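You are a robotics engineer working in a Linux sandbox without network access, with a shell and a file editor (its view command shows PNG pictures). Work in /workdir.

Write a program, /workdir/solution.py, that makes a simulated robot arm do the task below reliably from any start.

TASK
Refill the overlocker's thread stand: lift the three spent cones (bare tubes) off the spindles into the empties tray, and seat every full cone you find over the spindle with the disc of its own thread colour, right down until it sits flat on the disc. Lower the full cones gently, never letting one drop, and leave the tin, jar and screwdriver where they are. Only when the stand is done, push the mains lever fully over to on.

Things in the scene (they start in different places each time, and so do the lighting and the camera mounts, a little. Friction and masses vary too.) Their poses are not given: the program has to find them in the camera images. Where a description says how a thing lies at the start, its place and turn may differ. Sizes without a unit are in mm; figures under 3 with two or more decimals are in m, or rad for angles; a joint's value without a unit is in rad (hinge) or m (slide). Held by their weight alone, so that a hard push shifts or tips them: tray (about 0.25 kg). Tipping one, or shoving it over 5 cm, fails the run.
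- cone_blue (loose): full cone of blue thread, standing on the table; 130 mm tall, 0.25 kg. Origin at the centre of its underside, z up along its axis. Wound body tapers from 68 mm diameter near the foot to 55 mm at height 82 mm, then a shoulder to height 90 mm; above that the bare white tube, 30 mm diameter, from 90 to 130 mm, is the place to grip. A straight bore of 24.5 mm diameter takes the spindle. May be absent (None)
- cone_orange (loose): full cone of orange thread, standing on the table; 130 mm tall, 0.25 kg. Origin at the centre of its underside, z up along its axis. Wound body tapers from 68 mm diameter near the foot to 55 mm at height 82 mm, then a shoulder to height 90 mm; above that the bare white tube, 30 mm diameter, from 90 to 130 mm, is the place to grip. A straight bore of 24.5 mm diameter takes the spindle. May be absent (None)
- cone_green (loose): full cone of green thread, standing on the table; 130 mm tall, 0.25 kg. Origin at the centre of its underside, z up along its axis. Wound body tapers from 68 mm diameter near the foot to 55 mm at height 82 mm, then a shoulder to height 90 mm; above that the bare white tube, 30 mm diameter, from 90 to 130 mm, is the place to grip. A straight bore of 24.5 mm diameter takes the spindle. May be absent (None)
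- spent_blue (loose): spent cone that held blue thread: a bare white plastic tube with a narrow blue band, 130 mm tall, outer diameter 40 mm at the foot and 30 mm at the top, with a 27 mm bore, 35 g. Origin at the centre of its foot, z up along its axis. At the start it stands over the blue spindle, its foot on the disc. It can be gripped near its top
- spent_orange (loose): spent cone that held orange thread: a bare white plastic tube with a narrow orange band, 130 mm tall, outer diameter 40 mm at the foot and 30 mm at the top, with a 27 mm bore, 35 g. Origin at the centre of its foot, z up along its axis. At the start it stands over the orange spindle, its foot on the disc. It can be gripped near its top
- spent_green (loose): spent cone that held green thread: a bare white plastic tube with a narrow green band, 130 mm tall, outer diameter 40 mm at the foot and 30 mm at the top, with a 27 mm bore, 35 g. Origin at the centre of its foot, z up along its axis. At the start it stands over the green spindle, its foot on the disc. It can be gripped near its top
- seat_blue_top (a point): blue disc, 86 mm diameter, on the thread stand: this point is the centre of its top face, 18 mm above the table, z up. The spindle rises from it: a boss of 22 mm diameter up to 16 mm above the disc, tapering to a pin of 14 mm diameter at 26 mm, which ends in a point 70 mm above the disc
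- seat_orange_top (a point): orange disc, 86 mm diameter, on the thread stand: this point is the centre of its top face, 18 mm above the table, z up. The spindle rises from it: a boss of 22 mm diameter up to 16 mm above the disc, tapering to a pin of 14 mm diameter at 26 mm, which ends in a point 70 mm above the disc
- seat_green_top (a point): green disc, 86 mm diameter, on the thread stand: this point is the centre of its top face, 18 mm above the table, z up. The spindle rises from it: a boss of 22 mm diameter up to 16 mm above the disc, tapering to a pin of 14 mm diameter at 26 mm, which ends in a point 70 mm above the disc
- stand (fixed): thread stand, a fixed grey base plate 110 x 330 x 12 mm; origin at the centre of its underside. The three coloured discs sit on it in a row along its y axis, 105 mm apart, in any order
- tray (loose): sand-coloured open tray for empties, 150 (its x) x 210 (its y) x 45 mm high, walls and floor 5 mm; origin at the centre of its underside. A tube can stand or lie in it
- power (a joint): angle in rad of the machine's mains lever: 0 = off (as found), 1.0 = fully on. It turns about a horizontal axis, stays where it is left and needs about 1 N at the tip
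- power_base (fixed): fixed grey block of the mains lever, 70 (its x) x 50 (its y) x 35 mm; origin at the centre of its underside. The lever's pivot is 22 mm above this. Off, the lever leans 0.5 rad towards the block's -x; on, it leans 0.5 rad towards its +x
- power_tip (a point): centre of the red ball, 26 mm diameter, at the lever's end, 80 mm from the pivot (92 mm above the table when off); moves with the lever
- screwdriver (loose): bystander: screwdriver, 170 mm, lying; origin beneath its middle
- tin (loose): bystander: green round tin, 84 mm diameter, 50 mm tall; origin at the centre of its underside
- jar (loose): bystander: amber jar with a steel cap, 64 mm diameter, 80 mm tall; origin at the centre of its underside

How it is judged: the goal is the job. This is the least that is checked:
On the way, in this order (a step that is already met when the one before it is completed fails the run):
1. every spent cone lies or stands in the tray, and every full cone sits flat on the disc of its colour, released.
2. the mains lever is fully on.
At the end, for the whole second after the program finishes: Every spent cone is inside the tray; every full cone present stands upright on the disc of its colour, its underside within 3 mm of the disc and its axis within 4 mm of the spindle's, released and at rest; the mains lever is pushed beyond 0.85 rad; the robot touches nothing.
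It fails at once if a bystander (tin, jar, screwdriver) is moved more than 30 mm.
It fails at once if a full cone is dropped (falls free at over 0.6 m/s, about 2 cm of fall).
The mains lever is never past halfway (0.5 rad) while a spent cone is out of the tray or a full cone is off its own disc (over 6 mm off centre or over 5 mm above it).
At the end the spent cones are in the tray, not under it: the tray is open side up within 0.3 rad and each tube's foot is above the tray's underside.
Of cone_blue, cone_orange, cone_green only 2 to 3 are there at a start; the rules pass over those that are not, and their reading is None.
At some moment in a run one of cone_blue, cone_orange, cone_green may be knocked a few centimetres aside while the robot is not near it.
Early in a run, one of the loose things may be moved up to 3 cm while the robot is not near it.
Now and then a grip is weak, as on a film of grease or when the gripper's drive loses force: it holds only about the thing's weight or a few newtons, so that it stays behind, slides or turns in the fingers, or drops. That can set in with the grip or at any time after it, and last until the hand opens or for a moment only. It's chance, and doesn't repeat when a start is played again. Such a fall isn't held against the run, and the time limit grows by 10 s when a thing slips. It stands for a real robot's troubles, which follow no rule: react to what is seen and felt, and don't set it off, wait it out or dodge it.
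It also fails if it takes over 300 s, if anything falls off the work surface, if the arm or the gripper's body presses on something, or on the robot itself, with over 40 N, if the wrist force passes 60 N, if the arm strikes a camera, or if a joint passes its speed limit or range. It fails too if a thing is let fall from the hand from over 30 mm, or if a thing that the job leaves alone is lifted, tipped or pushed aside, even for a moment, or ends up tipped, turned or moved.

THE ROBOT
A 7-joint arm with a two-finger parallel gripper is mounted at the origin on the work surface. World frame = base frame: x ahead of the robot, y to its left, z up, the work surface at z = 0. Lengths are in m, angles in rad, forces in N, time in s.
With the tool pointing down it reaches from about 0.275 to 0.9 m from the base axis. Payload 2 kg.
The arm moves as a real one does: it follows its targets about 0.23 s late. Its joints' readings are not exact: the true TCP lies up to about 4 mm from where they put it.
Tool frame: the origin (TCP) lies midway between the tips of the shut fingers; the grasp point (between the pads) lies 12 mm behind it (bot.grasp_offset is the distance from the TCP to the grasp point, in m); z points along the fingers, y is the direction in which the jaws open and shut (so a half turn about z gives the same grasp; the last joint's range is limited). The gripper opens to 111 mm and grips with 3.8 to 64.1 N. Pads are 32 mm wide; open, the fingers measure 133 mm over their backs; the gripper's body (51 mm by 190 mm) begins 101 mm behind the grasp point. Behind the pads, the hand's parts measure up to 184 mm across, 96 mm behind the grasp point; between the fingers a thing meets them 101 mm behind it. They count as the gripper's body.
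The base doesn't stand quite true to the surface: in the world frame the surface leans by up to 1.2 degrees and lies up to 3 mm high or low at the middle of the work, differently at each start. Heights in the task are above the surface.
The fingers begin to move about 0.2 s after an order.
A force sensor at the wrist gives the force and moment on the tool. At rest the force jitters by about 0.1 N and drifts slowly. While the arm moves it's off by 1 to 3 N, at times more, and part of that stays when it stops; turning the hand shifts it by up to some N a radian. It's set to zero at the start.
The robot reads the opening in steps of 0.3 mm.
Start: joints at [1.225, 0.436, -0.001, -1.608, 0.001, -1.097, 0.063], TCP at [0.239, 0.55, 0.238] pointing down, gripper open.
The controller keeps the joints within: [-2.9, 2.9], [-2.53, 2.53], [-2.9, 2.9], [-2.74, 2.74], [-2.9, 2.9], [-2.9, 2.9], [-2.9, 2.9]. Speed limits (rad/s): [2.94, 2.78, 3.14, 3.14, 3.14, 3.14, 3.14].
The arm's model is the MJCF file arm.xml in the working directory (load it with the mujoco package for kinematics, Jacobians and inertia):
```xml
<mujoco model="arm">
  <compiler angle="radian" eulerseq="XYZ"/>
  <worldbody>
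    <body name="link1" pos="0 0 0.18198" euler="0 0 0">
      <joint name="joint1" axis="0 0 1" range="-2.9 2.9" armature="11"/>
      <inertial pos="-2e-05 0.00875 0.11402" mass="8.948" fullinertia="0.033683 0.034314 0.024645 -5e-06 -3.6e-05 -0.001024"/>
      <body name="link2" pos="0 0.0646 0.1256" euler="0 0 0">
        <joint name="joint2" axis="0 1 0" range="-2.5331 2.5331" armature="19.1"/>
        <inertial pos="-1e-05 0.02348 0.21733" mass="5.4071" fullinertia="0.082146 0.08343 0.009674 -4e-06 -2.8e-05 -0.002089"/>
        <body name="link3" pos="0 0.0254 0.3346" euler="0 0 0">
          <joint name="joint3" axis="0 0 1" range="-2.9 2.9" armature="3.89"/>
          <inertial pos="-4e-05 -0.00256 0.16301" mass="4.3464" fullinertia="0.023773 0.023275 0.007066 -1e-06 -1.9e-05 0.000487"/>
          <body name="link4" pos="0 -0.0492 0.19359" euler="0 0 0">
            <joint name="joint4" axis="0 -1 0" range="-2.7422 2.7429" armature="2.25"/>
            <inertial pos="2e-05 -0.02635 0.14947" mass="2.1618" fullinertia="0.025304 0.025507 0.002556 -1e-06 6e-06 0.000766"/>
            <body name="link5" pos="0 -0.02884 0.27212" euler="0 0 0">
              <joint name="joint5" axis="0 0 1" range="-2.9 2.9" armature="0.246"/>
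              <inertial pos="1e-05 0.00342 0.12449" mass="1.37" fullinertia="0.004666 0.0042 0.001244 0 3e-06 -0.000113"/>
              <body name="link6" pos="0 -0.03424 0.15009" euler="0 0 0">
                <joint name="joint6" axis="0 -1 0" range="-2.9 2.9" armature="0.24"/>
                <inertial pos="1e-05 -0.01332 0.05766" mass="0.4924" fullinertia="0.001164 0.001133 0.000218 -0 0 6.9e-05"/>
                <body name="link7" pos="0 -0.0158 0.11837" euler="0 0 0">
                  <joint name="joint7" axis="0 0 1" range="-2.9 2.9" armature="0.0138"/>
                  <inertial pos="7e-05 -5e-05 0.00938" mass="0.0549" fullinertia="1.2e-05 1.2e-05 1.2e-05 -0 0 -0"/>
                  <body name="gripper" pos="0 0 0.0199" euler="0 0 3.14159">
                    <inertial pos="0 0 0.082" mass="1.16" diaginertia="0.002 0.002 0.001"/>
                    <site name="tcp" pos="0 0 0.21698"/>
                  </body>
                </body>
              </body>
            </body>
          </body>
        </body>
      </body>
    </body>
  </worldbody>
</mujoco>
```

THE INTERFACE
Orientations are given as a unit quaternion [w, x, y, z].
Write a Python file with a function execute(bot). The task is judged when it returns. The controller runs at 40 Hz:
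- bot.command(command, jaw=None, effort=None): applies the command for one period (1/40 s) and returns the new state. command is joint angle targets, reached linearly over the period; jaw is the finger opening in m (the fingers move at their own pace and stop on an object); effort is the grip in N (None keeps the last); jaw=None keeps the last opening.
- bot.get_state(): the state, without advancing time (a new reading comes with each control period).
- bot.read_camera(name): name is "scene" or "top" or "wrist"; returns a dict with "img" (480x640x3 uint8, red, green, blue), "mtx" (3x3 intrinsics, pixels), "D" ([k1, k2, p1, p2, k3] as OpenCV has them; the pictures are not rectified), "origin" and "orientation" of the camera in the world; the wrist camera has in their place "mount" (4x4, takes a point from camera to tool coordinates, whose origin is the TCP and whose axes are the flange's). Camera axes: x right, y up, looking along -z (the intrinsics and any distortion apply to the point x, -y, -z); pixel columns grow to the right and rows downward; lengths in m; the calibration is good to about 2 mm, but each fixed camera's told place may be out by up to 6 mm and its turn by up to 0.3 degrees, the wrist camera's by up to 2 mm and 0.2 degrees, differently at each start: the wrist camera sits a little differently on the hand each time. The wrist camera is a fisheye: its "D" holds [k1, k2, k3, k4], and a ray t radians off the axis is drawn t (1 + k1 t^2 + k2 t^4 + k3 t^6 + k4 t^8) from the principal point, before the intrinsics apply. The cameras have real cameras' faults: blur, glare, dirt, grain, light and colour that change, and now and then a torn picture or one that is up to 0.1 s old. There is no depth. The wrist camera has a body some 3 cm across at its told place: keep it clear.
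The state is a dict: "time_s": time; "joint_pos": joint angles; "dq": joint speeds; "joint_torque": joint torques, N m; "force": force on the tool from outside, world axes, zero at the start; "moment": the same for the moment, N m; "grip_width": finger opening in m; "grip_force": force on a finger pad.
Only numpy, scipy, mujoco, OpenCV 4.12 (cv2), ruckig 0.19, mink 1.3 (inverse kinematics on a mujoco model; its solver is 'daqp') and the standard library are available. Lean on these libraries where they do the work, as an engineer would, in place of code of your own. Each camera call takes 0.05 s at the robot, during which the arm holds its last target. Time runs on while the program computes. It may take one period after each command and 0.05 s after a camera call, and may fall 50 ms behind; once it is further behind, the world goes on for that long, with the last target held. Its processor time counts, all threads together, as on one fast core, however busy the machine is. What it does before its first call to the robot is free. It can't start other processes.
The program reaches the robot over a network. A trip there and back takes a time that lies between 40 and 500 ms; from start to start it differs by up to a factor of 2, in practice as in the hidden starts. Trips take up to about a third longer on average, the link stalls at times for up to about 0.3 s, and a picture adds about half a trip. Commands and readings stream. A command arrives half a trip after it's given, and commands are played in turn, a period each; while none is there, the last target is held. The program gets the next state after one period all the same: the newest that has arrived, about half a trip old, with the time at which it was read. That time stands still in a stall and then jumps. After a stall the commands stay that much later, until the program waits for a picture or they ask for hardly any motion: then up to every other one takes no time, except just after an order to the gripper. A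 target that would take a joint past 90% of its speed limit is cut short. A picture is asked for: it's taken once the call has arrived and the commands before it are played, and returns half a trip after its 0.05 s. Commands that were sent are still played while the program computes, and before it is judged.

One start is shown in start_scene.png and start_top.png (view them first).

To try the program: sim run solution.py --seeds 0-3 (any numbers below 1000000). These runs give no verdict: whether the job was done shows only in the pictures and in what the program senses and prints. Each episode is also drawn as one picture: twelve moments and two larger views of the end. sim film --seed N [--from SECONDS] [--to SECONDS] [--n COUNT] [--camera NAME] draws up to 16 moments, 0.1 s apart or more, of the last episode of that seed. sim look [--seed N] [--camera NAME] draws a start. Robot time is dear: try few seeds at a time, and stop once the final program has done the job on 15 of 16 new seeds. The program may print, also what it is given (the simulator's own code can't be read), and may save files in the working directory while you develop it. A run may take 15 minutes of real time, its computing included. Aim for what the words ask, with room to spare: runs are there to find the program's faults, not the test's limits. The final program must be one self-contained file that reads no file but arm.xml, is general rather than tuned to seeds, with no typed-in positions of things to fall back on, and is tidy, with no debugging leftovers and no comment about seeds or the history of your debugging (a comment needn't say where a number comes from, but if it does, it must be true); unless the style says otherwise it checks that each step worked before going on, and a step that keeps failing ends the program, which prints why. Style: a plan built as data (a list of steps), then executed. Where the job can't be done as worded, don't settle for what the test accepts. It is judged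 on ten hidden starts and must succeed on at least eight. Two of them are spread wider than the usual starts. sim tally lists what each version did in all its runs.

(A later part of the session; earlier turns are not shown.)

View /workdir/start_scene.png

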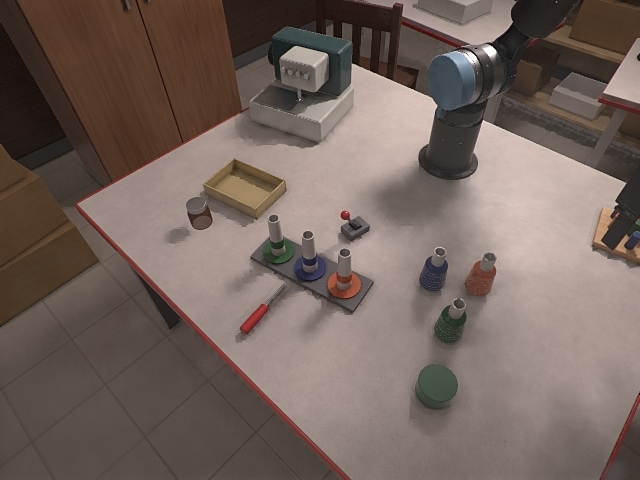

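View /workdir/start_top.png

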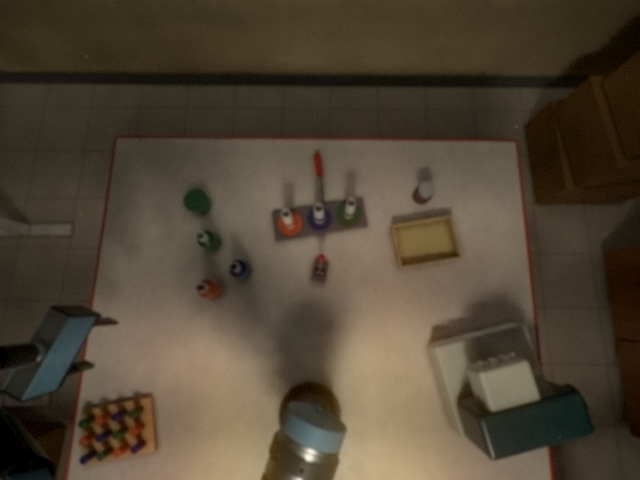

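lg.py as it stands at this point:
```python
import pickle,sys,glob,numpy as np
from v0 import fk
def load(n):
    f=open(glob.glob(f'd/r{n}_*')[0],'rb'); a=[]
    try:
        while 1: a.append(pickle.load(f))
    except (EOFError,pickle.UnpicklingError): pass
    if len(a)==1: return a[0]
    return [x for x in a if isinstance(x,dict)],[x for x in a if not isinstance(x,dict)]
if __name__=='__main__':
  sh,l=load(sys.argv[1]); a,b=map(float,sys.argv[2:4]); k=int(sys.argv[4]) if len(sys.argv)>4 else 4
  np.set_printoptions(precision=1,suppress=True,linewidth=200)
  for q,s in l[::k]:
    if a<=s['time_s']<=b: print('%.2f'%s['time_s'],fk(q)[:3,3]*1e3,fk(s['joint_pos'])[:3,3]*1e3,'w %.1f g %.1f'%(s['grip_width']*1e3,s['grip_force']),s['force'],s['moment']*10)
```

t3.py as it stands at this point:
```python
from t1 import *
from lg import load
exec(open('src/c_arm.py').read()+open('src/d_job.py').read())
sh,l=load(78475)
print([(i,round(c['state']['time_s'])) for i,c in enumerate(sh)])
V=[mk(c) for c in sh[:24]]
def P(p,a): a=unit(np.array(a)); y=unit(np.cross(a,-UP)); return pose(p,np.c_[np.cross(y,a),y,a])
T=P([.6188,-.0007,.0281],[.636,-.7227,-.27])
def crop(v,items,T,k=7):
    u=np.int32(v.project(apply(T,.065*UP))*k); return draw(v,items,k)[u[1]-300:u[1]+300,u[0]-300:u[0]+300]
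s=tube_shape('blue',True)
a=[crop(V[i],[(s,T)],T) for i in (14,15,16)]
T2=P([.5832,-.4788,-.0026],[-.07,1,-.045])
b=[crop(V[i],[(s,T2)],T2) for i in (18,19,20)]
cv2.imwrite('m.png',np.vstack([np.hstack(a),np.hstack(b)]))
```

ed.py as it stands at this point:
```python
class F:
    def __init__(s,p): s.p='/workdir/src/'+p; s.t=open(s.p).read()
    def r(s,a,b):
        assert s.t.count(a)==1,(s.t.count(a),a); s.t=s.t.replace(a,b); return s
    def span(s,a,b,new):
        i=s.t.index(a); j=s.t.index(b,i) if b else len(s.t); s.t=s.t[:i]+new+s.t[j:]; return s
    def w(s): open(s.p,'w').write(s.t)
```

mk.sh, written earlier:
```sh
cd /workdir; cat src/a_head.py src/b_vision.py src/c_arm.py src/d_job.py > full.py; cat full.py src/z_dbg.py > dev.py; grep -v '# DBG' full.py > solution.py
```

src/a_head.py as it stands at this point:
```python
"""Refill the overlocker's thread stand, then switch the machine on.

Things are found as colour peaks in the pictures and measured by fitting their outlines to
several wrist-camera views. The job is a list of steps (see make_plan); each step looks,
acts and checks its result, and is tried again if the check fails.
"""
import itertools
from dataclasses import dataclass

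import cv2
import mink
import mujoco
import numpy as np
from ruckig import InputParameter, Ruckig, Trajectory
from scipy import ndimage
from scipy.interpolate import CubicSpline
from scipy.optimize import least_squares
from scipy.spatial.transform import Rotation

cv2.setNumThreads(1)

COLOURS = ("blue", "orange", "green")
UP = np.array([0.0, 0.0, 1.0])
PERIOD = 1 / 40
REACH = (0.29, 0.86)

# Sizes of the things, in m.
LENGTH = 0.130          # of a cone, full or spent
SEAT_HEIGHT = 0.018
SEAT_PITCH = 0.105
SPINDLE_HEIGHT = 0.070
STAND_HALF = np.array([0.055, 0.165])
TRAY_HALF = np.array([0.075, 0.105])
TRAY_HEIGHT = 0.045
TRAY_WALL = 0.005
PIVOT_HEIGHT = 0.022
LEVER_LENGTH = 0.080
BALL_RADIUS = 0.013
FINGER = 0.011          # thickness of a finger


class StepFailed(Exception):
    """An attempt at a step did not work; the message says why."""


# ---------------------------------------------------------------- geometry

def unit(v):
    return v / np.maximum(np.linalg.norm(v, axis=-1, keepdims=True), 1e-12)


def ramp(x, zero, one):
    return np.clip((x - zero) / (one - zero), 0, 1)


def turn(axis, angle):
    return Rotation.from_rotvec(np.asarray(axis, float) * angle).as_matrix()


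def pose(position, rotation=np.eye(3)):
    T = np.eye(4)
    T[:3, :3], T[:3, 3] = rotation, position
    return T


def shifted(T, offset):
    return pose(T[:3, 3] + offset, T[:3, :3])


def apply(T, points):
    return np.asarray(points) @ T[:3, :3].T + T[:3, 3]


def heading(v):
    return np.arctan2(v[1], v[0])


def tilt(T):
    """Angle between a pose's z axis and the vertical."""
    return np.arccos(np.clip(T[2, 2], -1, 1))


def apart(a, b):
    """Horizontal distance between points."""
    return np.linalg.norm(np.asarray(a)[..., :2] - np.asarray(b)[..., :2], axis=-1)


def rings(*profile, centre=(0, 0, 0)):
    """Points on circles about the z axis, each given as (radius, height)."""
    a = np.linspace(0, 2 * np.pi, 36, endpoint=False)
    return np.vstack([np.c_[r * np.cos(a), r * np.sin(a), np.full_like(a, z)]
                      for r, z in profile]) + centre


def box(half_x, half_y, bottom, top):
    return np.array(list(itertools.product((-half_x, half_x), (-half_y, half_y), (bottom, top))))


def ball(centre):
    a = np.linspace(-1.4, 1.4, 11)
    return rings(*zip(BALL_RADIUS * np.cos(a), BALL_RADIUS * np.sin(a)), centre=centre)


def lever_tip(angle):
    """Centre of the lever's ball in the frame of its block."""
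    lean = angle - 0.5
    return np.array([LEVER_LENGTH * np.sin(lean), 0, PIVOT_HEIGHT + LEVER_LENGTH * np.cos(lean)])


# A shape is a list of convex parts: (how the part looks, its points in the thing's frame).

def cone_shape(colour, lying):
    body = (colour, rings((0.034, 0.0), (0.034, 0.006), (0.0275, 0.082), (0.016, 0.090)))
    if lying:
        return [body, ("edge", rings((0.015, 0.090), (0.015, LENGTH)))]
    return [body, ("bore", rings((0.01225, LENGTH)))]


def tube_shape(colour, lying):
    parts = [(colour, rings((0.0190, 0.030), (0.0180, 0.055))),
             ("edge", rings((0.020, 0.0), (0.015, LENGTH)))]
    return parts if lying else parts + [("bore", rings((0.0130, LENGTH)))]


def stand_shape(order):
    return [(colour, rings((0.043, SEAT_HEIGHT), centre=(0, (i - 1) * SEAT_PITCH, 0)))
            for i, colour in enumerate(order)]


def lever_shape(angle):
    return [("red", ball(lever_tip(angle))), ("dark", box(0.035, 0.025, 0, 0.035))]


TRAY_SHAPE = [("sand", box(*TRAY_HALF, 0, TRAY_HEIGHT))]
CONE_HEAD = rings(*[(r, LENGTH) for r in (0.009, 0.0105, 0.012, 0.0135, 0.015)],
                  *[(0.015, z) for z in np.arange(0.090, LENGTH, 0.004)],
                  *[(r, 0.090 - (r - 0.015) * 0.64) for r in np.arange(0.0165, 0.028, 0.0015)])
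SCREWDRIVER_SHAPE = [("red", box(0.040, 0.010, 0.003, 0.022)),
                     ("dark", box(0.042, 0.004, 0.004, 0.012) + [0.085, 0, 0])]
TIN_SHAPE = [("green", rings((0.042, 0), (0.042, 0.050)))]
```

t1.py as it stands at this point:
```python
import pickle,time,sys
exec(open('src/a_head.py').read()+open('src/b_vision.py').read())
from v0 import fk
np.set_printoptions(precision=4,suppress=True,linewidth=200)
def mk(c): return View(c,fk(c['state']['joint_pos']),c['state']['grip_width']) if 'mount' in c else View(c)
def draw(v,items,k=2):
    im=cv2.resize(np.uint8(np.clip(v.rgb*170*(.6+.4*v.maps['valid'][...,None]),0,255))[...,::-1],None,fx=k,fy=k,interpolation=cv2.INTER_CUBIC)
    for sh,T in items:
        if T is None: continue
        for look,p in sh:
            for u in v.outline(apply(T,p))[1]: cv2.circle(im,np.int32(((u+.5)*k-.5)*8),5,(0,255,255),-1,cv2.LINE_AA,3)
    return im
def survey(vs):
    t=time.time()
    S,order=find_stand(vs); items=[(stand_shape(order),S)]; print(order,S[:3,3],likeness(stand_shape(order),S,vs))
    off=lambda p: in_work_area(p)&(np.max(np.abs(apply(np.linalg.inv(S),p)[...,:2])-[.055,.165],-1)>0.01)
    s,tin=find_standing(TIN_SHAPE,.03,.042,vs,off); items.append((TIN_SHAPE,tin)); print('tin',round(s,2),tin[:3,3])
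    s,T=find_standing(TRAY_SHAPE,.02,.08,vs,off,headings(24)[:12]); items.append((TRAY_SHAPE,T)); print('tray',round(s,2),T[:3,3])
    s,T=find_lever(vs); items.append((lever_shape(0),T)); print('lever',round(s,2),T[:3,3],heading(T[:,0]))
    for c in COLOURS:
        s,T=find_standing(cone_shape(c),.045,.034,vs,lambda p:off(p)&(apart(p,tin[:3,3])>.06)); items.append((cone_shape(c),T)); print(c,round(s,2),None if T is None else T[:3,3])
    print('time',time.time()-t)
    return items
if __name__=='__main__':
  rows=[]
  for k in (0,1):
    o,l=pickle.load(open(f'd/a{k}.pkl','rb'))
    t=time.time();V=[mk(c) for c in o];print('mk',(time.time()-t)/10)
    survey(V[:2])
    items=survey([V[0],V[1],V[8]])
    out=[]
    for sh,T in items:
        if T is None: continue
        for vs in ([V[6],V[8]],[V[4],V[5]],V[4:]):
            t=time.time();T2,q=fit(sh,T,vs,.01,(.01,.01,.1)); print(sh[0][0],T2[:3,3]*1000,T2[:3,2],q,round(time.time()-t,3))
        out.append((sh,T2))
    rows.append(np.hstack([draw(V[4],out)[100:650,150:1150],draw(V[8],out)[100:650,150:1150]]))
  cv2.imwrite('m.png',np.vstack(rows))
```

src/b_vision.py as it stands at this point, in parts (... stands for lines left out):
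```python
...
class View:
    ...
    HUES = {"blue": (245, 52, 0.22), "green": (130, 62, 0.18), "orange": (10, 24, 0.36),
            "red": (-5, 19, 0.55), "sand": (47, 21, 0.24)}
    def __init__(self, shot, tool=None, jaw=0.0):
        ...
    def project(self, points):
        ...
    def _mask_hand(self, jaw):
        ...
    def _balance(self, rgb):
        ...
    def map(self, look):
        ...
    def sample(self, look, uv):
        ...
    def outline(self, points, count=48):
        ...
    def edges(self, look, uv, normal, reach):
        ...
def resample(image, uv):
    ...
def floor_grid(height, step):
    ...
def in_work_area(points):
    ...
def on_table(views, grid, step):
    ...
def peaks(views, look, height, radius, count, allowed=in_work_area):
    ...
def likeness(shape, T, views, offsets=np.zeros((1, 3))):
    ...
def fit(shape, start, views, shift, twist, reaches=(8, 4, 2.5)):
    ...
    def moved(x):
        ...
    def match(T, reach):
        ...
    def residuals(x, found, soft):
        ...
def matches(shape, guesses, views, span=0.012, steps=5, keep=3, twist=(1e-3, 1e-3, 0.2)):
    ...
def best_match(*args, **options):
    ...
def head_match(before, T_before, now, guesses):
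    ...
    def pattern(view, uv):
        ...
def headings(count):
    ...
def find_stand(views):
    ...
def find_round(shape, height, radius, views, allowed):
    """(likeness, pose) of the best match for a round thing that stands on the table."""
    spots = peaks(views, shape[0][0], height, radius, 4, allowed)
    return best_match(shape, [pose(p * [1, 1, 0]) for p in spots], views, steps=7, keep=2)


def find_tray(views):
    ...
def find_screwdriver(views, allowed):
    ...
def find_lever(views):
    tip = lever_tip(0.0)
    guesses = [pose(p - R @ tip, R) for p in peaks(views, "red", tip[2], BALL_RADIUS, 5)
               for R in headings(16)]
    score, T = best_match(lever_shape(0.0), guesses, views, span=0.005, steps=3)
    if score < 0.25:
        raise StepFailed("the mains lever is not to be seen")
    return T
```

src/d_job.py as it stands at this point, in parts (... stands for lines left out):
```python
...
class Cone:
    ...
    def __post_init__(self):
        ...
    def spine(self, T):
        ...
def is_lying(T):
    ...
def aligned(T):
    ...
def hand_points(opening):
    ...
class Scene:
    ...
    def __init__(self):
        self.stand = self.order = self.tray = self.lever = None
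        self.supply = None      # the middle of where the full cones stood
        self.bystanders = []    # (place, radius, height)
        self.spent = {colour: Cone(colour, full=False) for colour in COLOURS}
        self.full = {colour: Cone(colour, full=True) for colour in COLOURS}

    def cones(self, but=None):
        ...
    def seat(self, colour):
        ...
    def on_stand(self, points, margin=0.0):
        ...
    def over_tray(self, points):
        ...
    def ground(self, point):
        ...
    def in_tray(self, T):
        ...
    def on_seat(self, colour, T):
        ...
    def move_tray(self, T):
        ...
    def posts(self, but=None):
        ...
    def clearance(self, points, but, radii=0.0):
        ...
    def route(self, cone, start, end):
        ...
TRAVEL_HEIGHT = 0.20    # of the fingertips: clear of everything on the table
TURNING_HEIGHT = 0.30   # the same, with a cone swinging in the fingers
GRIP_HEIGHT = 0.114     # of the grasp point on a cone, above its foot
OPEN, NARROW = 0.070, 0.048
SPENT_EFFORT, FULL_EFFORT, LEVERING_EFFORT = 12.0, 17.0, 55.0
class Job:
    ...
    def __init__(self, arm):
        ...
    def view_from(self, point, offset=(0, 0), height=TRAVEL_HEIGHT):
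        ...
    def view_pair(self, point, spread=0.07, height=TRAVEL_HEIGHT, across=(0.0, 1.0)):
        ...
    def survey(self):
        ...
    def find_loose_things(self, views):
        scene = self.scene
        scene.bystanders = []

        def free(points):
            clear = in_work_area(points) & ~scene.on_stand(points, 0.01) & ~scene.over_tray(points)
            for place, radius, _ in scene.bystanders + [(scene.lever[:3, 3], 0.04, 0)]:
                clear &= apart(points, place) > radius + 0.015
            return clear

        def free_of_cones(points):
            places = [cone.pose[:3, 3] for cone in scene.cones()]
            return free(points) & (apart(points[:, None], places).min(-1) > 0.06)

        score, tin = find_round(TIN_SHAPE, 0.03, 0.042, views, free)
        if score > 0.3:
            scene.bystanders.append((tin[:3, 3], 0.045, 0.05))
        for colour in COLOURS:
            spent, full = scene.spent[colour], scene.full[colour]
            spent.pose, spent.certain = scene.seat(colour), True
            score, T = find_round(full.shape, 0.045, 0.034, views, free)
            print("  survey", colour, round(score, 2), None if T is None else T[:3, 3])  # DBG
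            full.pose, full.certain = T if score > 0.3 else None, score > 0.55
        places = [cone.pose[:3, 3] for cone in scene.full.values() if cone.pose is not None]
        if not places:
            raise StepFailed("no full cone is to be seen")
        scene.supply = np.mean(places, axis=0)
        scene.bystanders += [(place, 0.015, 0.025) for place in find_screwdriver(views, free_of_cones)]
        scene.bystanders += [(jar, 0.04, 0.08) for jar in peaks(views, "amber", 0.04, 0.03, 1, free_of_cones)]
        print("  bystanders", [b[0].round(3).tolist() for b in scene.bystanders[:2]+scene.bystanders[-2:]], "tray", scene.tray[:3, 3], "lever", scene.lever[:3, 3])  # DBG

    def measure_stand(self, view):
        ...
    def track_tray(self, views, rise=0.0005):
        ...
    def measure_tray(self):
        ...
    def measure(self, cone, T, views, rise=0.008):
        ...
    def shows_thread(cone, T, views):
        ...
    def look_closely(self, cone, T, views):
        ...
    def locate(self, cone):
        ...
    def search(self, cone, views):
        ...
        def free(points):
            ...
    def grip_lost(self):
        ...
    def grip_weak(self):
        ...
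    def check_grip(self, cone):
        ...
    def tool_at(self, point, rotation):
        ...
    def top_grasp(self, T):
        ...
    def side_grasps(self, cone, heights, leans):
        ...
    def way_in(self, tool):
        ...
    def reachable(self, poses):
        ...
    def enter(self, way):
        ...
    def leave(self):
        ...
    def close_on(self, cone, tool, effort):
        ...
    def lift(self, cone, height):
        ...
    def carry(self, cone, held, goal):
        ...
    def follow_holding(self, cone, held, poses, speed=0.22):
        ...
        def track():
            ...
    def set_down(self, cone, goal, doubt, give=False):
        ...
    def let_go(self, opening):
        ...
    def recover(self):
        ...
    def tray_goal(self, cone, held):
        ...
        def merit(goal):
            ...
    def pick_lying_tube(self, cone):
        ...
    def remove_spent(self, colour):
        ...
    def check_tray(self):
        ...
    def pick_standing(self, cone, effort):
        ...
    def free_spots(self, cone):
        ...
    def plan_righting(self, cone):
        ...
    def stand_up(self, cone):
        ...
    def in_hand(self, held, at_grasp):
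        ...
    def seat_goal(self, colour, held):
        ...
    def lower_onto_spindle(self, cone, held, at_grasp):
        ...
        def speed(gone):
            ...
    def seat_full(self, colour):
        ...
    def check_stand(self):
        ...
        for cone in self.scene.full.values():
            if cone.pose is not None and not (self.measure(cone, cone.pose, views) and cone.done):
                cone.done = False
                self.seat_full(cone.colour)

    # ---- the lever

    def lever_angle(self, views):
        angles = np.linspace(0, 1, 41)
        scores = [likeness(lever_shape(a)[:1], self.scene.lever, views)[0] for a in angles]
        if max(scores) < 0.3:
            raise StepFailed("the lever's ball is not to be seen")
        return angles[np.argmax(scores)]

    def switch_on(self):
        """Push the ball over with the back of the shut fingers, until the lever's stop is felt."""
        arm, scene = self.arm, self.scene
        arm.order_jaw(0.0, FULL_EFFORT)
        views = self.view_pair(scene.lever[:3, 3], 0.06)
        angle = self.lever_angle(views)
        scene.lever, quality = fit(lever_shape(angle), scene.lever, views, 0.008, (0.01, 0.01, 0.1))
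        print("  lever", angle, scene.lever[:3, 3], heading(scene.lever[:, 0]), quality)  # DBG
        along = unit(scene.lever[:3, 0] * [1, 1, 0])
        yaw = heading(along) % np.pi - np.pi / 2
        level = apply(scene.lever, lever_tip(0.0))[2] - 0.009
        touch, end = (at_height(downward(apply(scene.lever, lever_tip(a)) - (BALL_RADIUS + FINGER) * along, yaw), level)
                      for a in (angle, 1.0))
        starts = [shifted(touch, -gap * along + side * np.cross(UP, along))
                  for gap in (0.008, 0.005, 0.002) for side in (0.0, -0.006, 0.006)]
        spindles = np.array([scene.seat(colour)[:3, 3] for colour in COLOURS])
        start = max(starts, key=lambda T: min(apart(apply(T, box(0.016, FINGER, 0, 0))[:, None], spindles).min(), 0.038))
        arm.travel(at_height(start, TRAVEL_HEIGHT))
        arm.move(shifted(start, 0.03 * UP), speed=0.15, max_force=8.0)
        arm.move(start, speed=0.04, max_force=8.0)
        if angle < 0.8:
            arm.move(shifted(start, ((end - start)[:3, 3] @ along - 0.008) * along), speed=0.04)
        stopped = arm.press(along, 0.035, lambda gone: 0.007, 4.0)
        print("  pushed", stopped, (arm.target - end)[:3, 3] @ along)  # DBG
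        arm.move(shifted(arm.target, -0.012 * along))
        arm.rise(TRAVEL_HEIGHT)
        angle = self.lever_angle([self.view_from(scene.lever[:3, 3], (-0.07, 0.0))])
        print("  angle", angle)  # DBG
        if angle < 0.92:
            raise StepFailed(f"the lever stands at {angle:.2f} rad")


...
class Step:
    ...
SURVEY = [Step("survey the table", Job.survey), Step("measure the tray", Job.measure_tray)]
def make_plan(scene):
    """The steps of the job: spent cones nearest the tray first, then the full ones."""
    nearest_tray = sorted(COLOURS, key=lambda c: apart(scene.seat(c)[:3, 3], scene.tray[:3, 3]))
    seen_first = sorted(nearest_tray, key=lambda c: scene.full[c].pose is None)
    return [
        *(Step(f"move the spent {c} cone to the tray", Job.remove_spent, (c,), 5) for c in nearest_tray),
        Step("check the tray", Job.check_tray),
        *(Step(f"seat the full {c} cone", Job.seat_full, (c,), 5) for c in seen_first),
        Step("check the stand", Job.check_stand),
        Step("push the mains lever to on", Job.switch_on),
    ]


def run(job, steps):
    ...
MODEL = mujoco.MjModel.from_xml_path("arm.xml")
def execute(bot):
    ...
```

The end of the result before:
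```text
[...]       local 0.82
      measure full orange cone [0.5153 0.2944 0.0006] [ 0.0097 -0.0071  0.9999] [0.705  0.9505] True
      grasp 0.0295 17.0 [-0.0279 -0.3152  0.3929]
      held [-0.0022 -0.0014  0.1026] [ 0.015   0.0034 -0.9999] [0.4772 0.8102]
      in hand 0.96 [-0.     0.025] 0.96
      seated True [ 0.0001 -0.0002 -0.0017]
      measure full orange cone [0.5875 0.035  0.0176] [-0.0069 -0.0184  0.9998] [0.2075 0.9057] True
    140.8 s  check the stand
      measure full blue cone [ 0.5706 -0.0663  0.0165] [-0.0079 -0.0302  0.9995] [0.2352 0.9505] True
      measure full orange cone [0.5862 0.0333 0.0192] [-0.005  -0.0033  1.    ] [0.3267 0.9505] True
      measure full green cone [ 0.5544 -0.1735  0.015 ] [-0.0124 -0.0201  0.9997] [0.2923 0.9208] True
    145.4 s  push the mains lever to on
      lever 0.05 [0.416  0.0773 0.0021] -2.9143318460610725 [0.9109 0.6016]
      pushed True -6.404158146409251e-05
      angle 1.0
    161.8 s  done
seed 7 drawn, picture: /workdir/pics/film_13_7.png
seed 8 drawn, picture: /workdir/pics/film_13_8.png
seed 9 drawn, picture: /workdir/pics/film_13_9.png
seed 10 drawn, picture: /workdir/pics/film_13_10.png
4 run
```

```bash
cd /workdir; python lg.py 49310 76 89 5 | awk '{print $1,$0}' | grep -v 'w 69.9' | cut -d' ' -f2- ; cat > t3.py <<'E'
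from t1 import *
from lg import load
def crop(v,items,p,k=6):
    u=np.int32(v.project(p)*k); im=np.pad(draw(v,items,k),((300,300),(300,300),(0,0))); return im[u[1]+60:u[1]+540,u[0]+60:u[0]+540]
sh,l=load(49310)
I=[i for i,c in enumerate(sh) if c['state']['grip_width']<.002]
V=[mk(c) for c in sh[:4]]+[mk(sh[i]) for i in I[:4]]
T0=find_lever(V[:4]);print(heading(T0[:,0]))
T=pose([.4531,-.1125,-.0043],turn(UP,2.628))
a=[crop(v,[(lever_shape(0),T0)],apply(T,.04*UP)) for v in V[:4]]
b=[crop(v,[(lever_shape(.1),T)],apply(T,.04*UP)) for v in V[4:]]
cv2.imwrite('m.png',np.vstack([np.hstack(a),np.hstack(b)]))
E
python t3.py
```

View /workdir/m.png

```text
78.06 [442.8 488.6  98.3] [443.  488.5  98.5] w 50.0 g 0.0 [ 0.4  0.4 -0.1] [ 0.   0.1 -0.1]
78.19 [442.8 488.6  98.3] [443.  488.5  98.4] w 29.5 g 17.0 [0.4 0.3 0.5] [-1.1 -0.4  0. ]
78.32 [442.8 488.6  98.3] [443.  488.5  98.4] w 29.5 g 17.0 [0.4 0.2 0.5] [-1.1 -0.5 -0. ]
78.68 [442.8 488.6  98.3] [443.  488.5  98.4] w 29.8 g 5.3 [ 0.1  0.8 -0.5] [ 0.7  0.3 -0.1]
78.81 [442.8 488.6  98.3] [443.  488.5  98.4] w 29.8 g 5.3 [-0.   0.9 -0.5] [ 0.7  0.3 -0.1]
78.94 [442.8 488.6  98.3] [443.  488.5  98.4] w 36.1 g 0.0 [ 0.1  0.4 -0.2] [ 0.  -0.1 -0. ]
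79.06 [442.8 488.6  98.3] [443.  488.5  98.3] w 46.9 g 0.0 [ 0.2  0.3 -0.3] [-0.1 -0.1 -0.1]
79.19 [442.8 488.5  99.9] [443.  488.5  98.2] w 48.0 g 0.0 [-0.1  0.4 -0.2] [-0.1  0.1 -0.1]
79.32 [442.8 488.5 110.4] [442.9 488.5  98.2] w 48.0 g 0.0 [ 0.1  0.4 -0. ] [ 0.   0.  -0.2]
79.44 [442.8 488.5 131.7] [442.8 488.5  98.2] w 48.0 g 0.0 [ 0.1  0.5 -0.1] [ 0.3 -0.2  0. ]
79.56 [442.8 488.5 156.4] [441.7 487.2 100.8] w 48.0 g 0.0 [ 0.1  0.3 -0.8] [-0.  0. -0.]
79.69 [442.8 488.5 176. ] [442.1 487.6 115.3] w 48.0 g 0.0 [ 0.1  1.1 -1.4] [-0.1 -0.1 -0.2]
79.82 [442.9 488.6 184.2] [443.  488.7 137.7] w 48.0 g 0.0 [-0.   0.1 -0.5] [ 0.  -0.1 -0.1]
79.94 [442.9 488.6 185. ] [443.5 489.4 160.3] w 48.0 g 0.0 [0.1 0.6 0.1] [-0.   0.  -0.1]
80.06 [442.9 488.6 186.6] [443.6 489.5 175.2] w 48.0 g 0.0 [0.6 1.  0.9] [-0.  -0.  -0.1]
80.18 [442.9 488.6 193.6] [443.3 489.1 181.7] w 48.0 g 0.0 [0.1 0.5 0.1] [ 0.  -0.1 -0.1]
80.31 [442.9 488.6 199.4] [442.6 488.4 183.2] w 48.0 g 0.0 [ 0.1  0.5 -0.5] [ 0.  -0.  -0.2]
80.43 [442.9 488.6 200. ] [442.4 488.1 186.9] w 48.0 g 0.0 [-0.1  0.7 -0.1] [-0.1  0.2 -0.1]
80.57 [441.6 487.8 200. ] [442.8 488.6 194.2] w 48.0 g 0.0 [ 0.4  0.7 -0.5] [-0.  -0.1 -0. ]
80.68 [432.7 482.3 200. ] [443.  488.9 198.5] w 48.0 g 0.0 [-0.2  0.1 -0.3] [-0.1 -0.1 -0.1]
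80.82 [414.  470.7 200. ] [442.8 488.6 199.7] w 57.9 g 0.0 [ 0.7  0.9 -0. ] [ 0.3 -0.4 -0. ]
80.93 [391.5 456.8 200. ] [439.1 485.9 199.2] w 69.0 g 0.0 [ 1.   0.6 -0.4] [ 0.3 -0.7 -0.1]
86.58 [442.8 488.4  98.3] [442.8 488.5  98.5] w 54.2 g 0.0 [ 0.1  0.7 -0.6] [-0.  -0.1 -0. ]
86.70 [442.8 488.4  98.3] [442.8 488.4  98.3] w 29.5 g 17.0 [0.6 0.5 0.2] [-1.1 -0.7 -0.1]
86.82 [442.8 488.4  98.3] [442.8 488.4  98.3] w 29.5 g 17.0 [0.1 0.3 0.4] [-1.2 -0.5  0. ]
87.20 [442.8 488.4  98.3] [442.9 488.5  98.3] w 29.8 g 7.9 [-0.1  0.8 -0.4] [0.6 0.4 0. ]
87.33 [442.8 488.4  98.3] [442.9 488.5  98.3] w 29.8 g 7.9 [-0.1  0.9 -0.4] [ 0.5  0.3 -0.2]
87.44 [442.8 488.4  98.3] [442.9 488.4  98.3] w 31.0 g 0.0 [-0.   0.7 -0.1] [ 0.1 -0.1 -0. ]
87.58 [442.8 488.4  98.3] [442.9 488.4  98.3] w 46.6 g 0.0 [ 0.2  0.5 -0.3] [ 0.  -0.1 -0.1]
87.69 [442.8 488.4  99.8] [442.8 488.4  98.2] w 48.0 g 0.0 [ 0.2  0.5 -0.2] [-0.1 -0.  -0. ]
87.82 [442.7 488.4 110.3] [442.8 488.4  98.2] w 48.0 g 0.0 [ 0.1  0.5 -0.3] [-0.   0.  -0.1]
87.95 [442.7 488.4 131.6] [442.8 488.4  98.2] w 48.0 g 0.0 [ 0.2  0.8 -0.2] [ 0.2 -0.2 -0.1]
88.08 [442.7 488.4 156.3] [441.6 486.9 101.1] w 48.0 g 0.0 [ 0.1  0.3 -1.4] [-0.2  0.1 -0. ]
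88.20 [442.7 488.4 176. ] [442.  487.4 115.1] w 48.0 g 0.0 [-0.2  0.  -1. ] [ 0.  -0.1  0. ]
88.33 [442.8 488.5 184.2] [442.9 488.5 137.6] w 48.0 g 0.0 [-1.1  0.3 -0.4] [-0.  -0.1 -0.1]
88.44 [442.8 488.5 185. ] [443.4 489.2 158.9] w 48.0 g 0.0 [ 0.1  0.6 -0.1] [-0.1 -0.1 -0.1]
88.58 [442.8 488.5 186.6] [443.6 489.4 175.9] w 48.0 g 0.0 [0.5 0.5 0.6] [-0.   0.  -0.1]
88.69 [442.8 488.5 193.6] [443.2 488.9 181.7] w 48.0 g 0.0 [0.3 0.6 0. ] [-0.1  0.  -0.1]
88.83 [442.8 488.5 199.4] [442.6 488.2 183.3] w 48.0 g 0.0 [ 0.2  0.3 -0.5] [ 0.1  0.1 -0.1]
88.95 [442.8 488.5 200. ] [442.5 487.9 187.3] w 48.0 g 0.0 [-0.1  0.2 -0.8] [-0.1 -0.1 -0.1]
2.680882561714414
```

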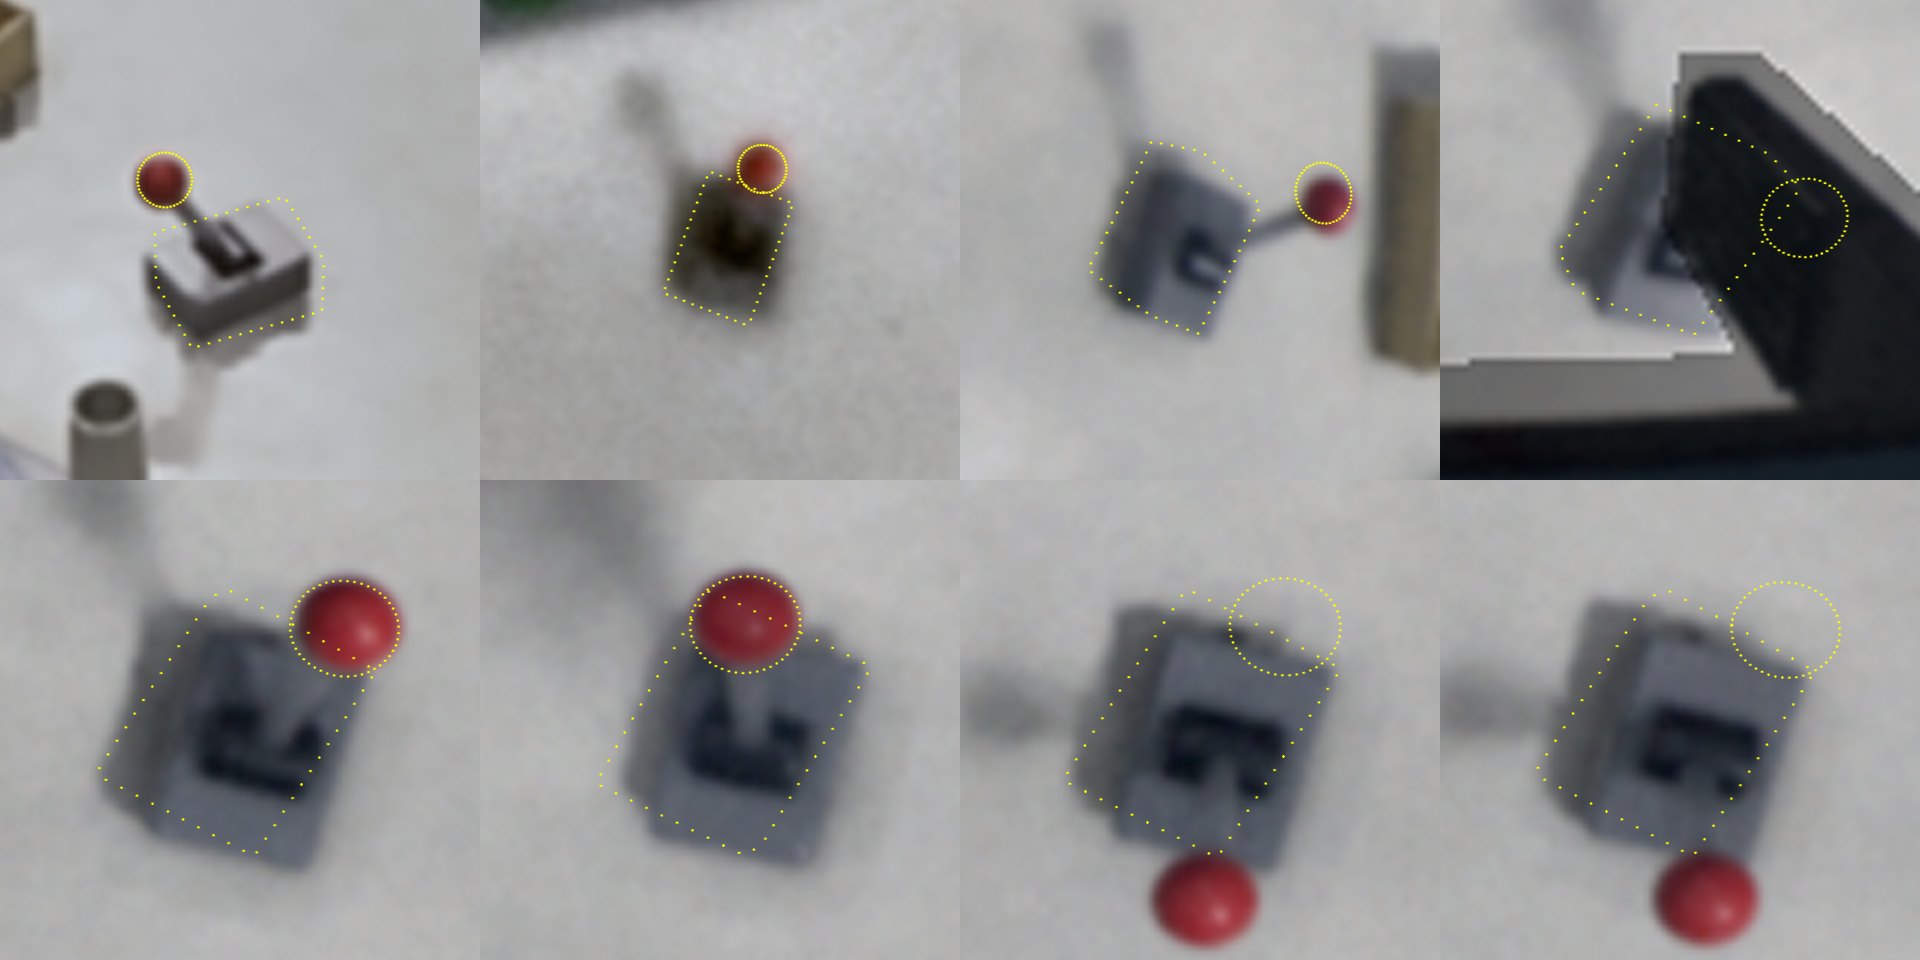

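```bash
cd /workdir; python - <<'E'
from ed import F
f=F('a_head.py')
f.r('''def lever_shape(angle):
    return [("red", ball(lever_tip(angle))), ("dark", box(0.035, 0.025, 0, 0.035))]


''','')
f.r('''TRAY_SHAPE =''','''BALL_SHAPE = [("red", ball(lever_tip(0.0)))]
LEVER_SHAPE = BALL_SHAPE + [("dark", box(0.035, 0.025, 0, 0.035))]
LEVER_DETAIL = BALL_SHAPE + [("edge", box(0.035, 0.025, 0.035, 0.035)),     # the block's top face
                             ("bore", box(0.011, 0.016, 0.036, 0.036))]     # the black hub in it
JAR_SHAPE = [("amber", rings((0.032, 0), (0.032, 0.060)))]
TRAY_SHAPE =''').w()
f=F('b_vision.py').r("best_match(lever_shape(0.0),","best_match(LEVER_SHAPE,").r("shape[0][0], height, radius, 4, allowed","shape[0][0], height, radius, 6, allowed").w()
f=F('d_job.py')
f.r('''        scene.bystanders += [(jar, 0.04, 0.08) for jar in peaks(views, "amber", 0.04, 0.03, 1, free_of_cones)]
''','''        score, jar = find_round(JAR_SHAPE, 0.03, 0.032, views, free_of_cones)
        print("  jar", score)  # DBG
        if score > 0.12:
            scene.bystanders.append((jar[:3, 3], 0.04, 0.08))
''')
f.span("    def lever_angle(","        along = unit(scene.lever",'''    def swung(self, angle):
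        """The lever block's pose, turned about the vertical through the ball's off place."""
        tip = pose(lever_tip(0.0))
        return self.scene.lever @ tip @ pose(np.zeros(3), turn(UP, angle)) @ np.linalg.inv(tip)

    def measure_lever(self):
        """Fix the ball from two views, then the direction in which the block lies from it."""
        scene = self.scene
        views = self.view_pair(scene.lever[:3, 3], 0.06)
        _, T = best_match(BALL_SHAPE, [scene.lever], views, span=0.02, steps=11, twist=1e-3)
        scene.lever, quality = fit(BALL_SHAPE, T, views, 0.008, 1e-3)
        if quality[0] < 0.5:
            raise StepFailed("the lever's ball does not show clearly")
        T = max(map(self.swung, np.linspace(-0.7, 0.7, 47)), key=lambda T: likeness(LEVER_DETAIL[1:], T, views)[0])
        scene.lever, quality = fit(LEVER_DETAIL, T, views, 0.003, (1e-3, 1e-3, 0.05), (3, 2.5))
        print("  lever", scene.lever[:3, 3], heading(T[:, 0]), heading(scene.lever[:, 0]), quality)  # DBG

    def read_lever(self):
        """Read the lever's angle from how far its ball has gone, and the direction from where to."""
        scene = self.scene
        view = self.view_from(scene.lever[:3, 3], (-0.07, -0.024))
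        options = list(itertools.product(np.linspace(0, 1.1, 56), np.linspace(-0.4, 0.4, 33)))
        travel = np.array([lever_tip(angle) - lever_tip(0.0) for angle, _ in options])
        offsets = Rotation.from_rotvec(np.outer([swing for _, swing in options], UP)).apply(travel)
        scores = likeness(BALL_SHAPE, scene.lever, [view], offsets @ scene.lever[:3, :3].T)
        if scores.max() < 0.4:
            raise StepFailed("the lever's ball is not to be seen")
        scene.lever_angle, swing = options[scores.argmax()]
        print("  angle", scene.lever_angle, swing, scores.max())  # DBG
        if scene.lever_angle > 0.4:
            scene.lever = self.swung(swing)

    def switch_on(self):
        """Push the ball over with the back of the shut fingers, until the lever's stop is felt."""
        arm, scene = self.arm, self.scene
        arm.order_jaw(0.0, FULL_EFFORT)
        if scene.lever_angle is None:
            self.read_lever()
        angle, scene.lever_angle = scene.lever_angle, None
''')
f.span("        angle = self.lever_angle([self.view_from","\n\n# ------",'''        self.read_lever()
        if scene.lever_angle < 0.92:
            raise StepFailed(f"the lever stands at {scene.lever_angle:.2f} rad")
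''')
f.r('''        self.supply = None ''','''        self.lever_angle = 0.0  # None: pushed, and not read since
        self.supply = None ''')
f.r('''        Step("push the mains''','''        Step("measure the mains lever", Job.measure_lever),
        Step("push the mains''')
f.w()
E
sh mk.sh; cat > t4.py <<'E'
import glob,time,sys
exec(open('full.py').read())
from lg import load,fk
np.set_printoptions(precision=4,suppress=True,linewidth=200,legacy='1.25')
def mk(c): return View(c,fk(c['state']['joint_pos']),c['state']['grip_width']) if 'mount' in c else View(c)
for n in (3,4,5,78475,43714,49310,49309,4668):
    sh,l=load(n); print('==',n)
    I=[i for i,c in enumerate(sh) if c['state']['grip_width']<.002 and c['state']['time_s']>120]
    V=[mk(c) for c in sh[:4]]
    j=Job(None); s=j.scene; s.stand,s.order=find_stand(V[:2]); j.measure_stand(V[3]); s.tray=find_tray(V); s.lever=find_lever(V); j.find_loose_things(V)
    print(heading(s.lever[:,0]))
    j.view_pair=lambda *a:[mk(sh[i]) for i in I[:2]]; j.view_from=lambda *a: mk(sh[I[2]])
    j.measure_lever(); j.read_lever()
E
python t4.py | grep -v -e stand -e survey
```

```text
== 3
Traceback (most recent call last):
  File "/workdir/t4.py", line 10, in <module>
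    j=Job(None); s=j.scene; s.stand,s.order=find_stand(V[:2]); j.measure_stand(V[3]); s.tray=find_tray(V); s.lever=find_lever(V); j.find_loose_things(V)
                                                                                                                                  ~~~~~~~~~~~~~~~~~~~^^^
  File "<string>", line 893, in find_loose_things
  File "<string>", line 444, in find_round
  File "<string>", line 401, in best_match
  File "<string>", line 395, in matches
  File "<string>", line 374, in fit
  File "<string>", line 359, in match
  File "<string>", line 262, in edges
KeyError: 'amber'
```

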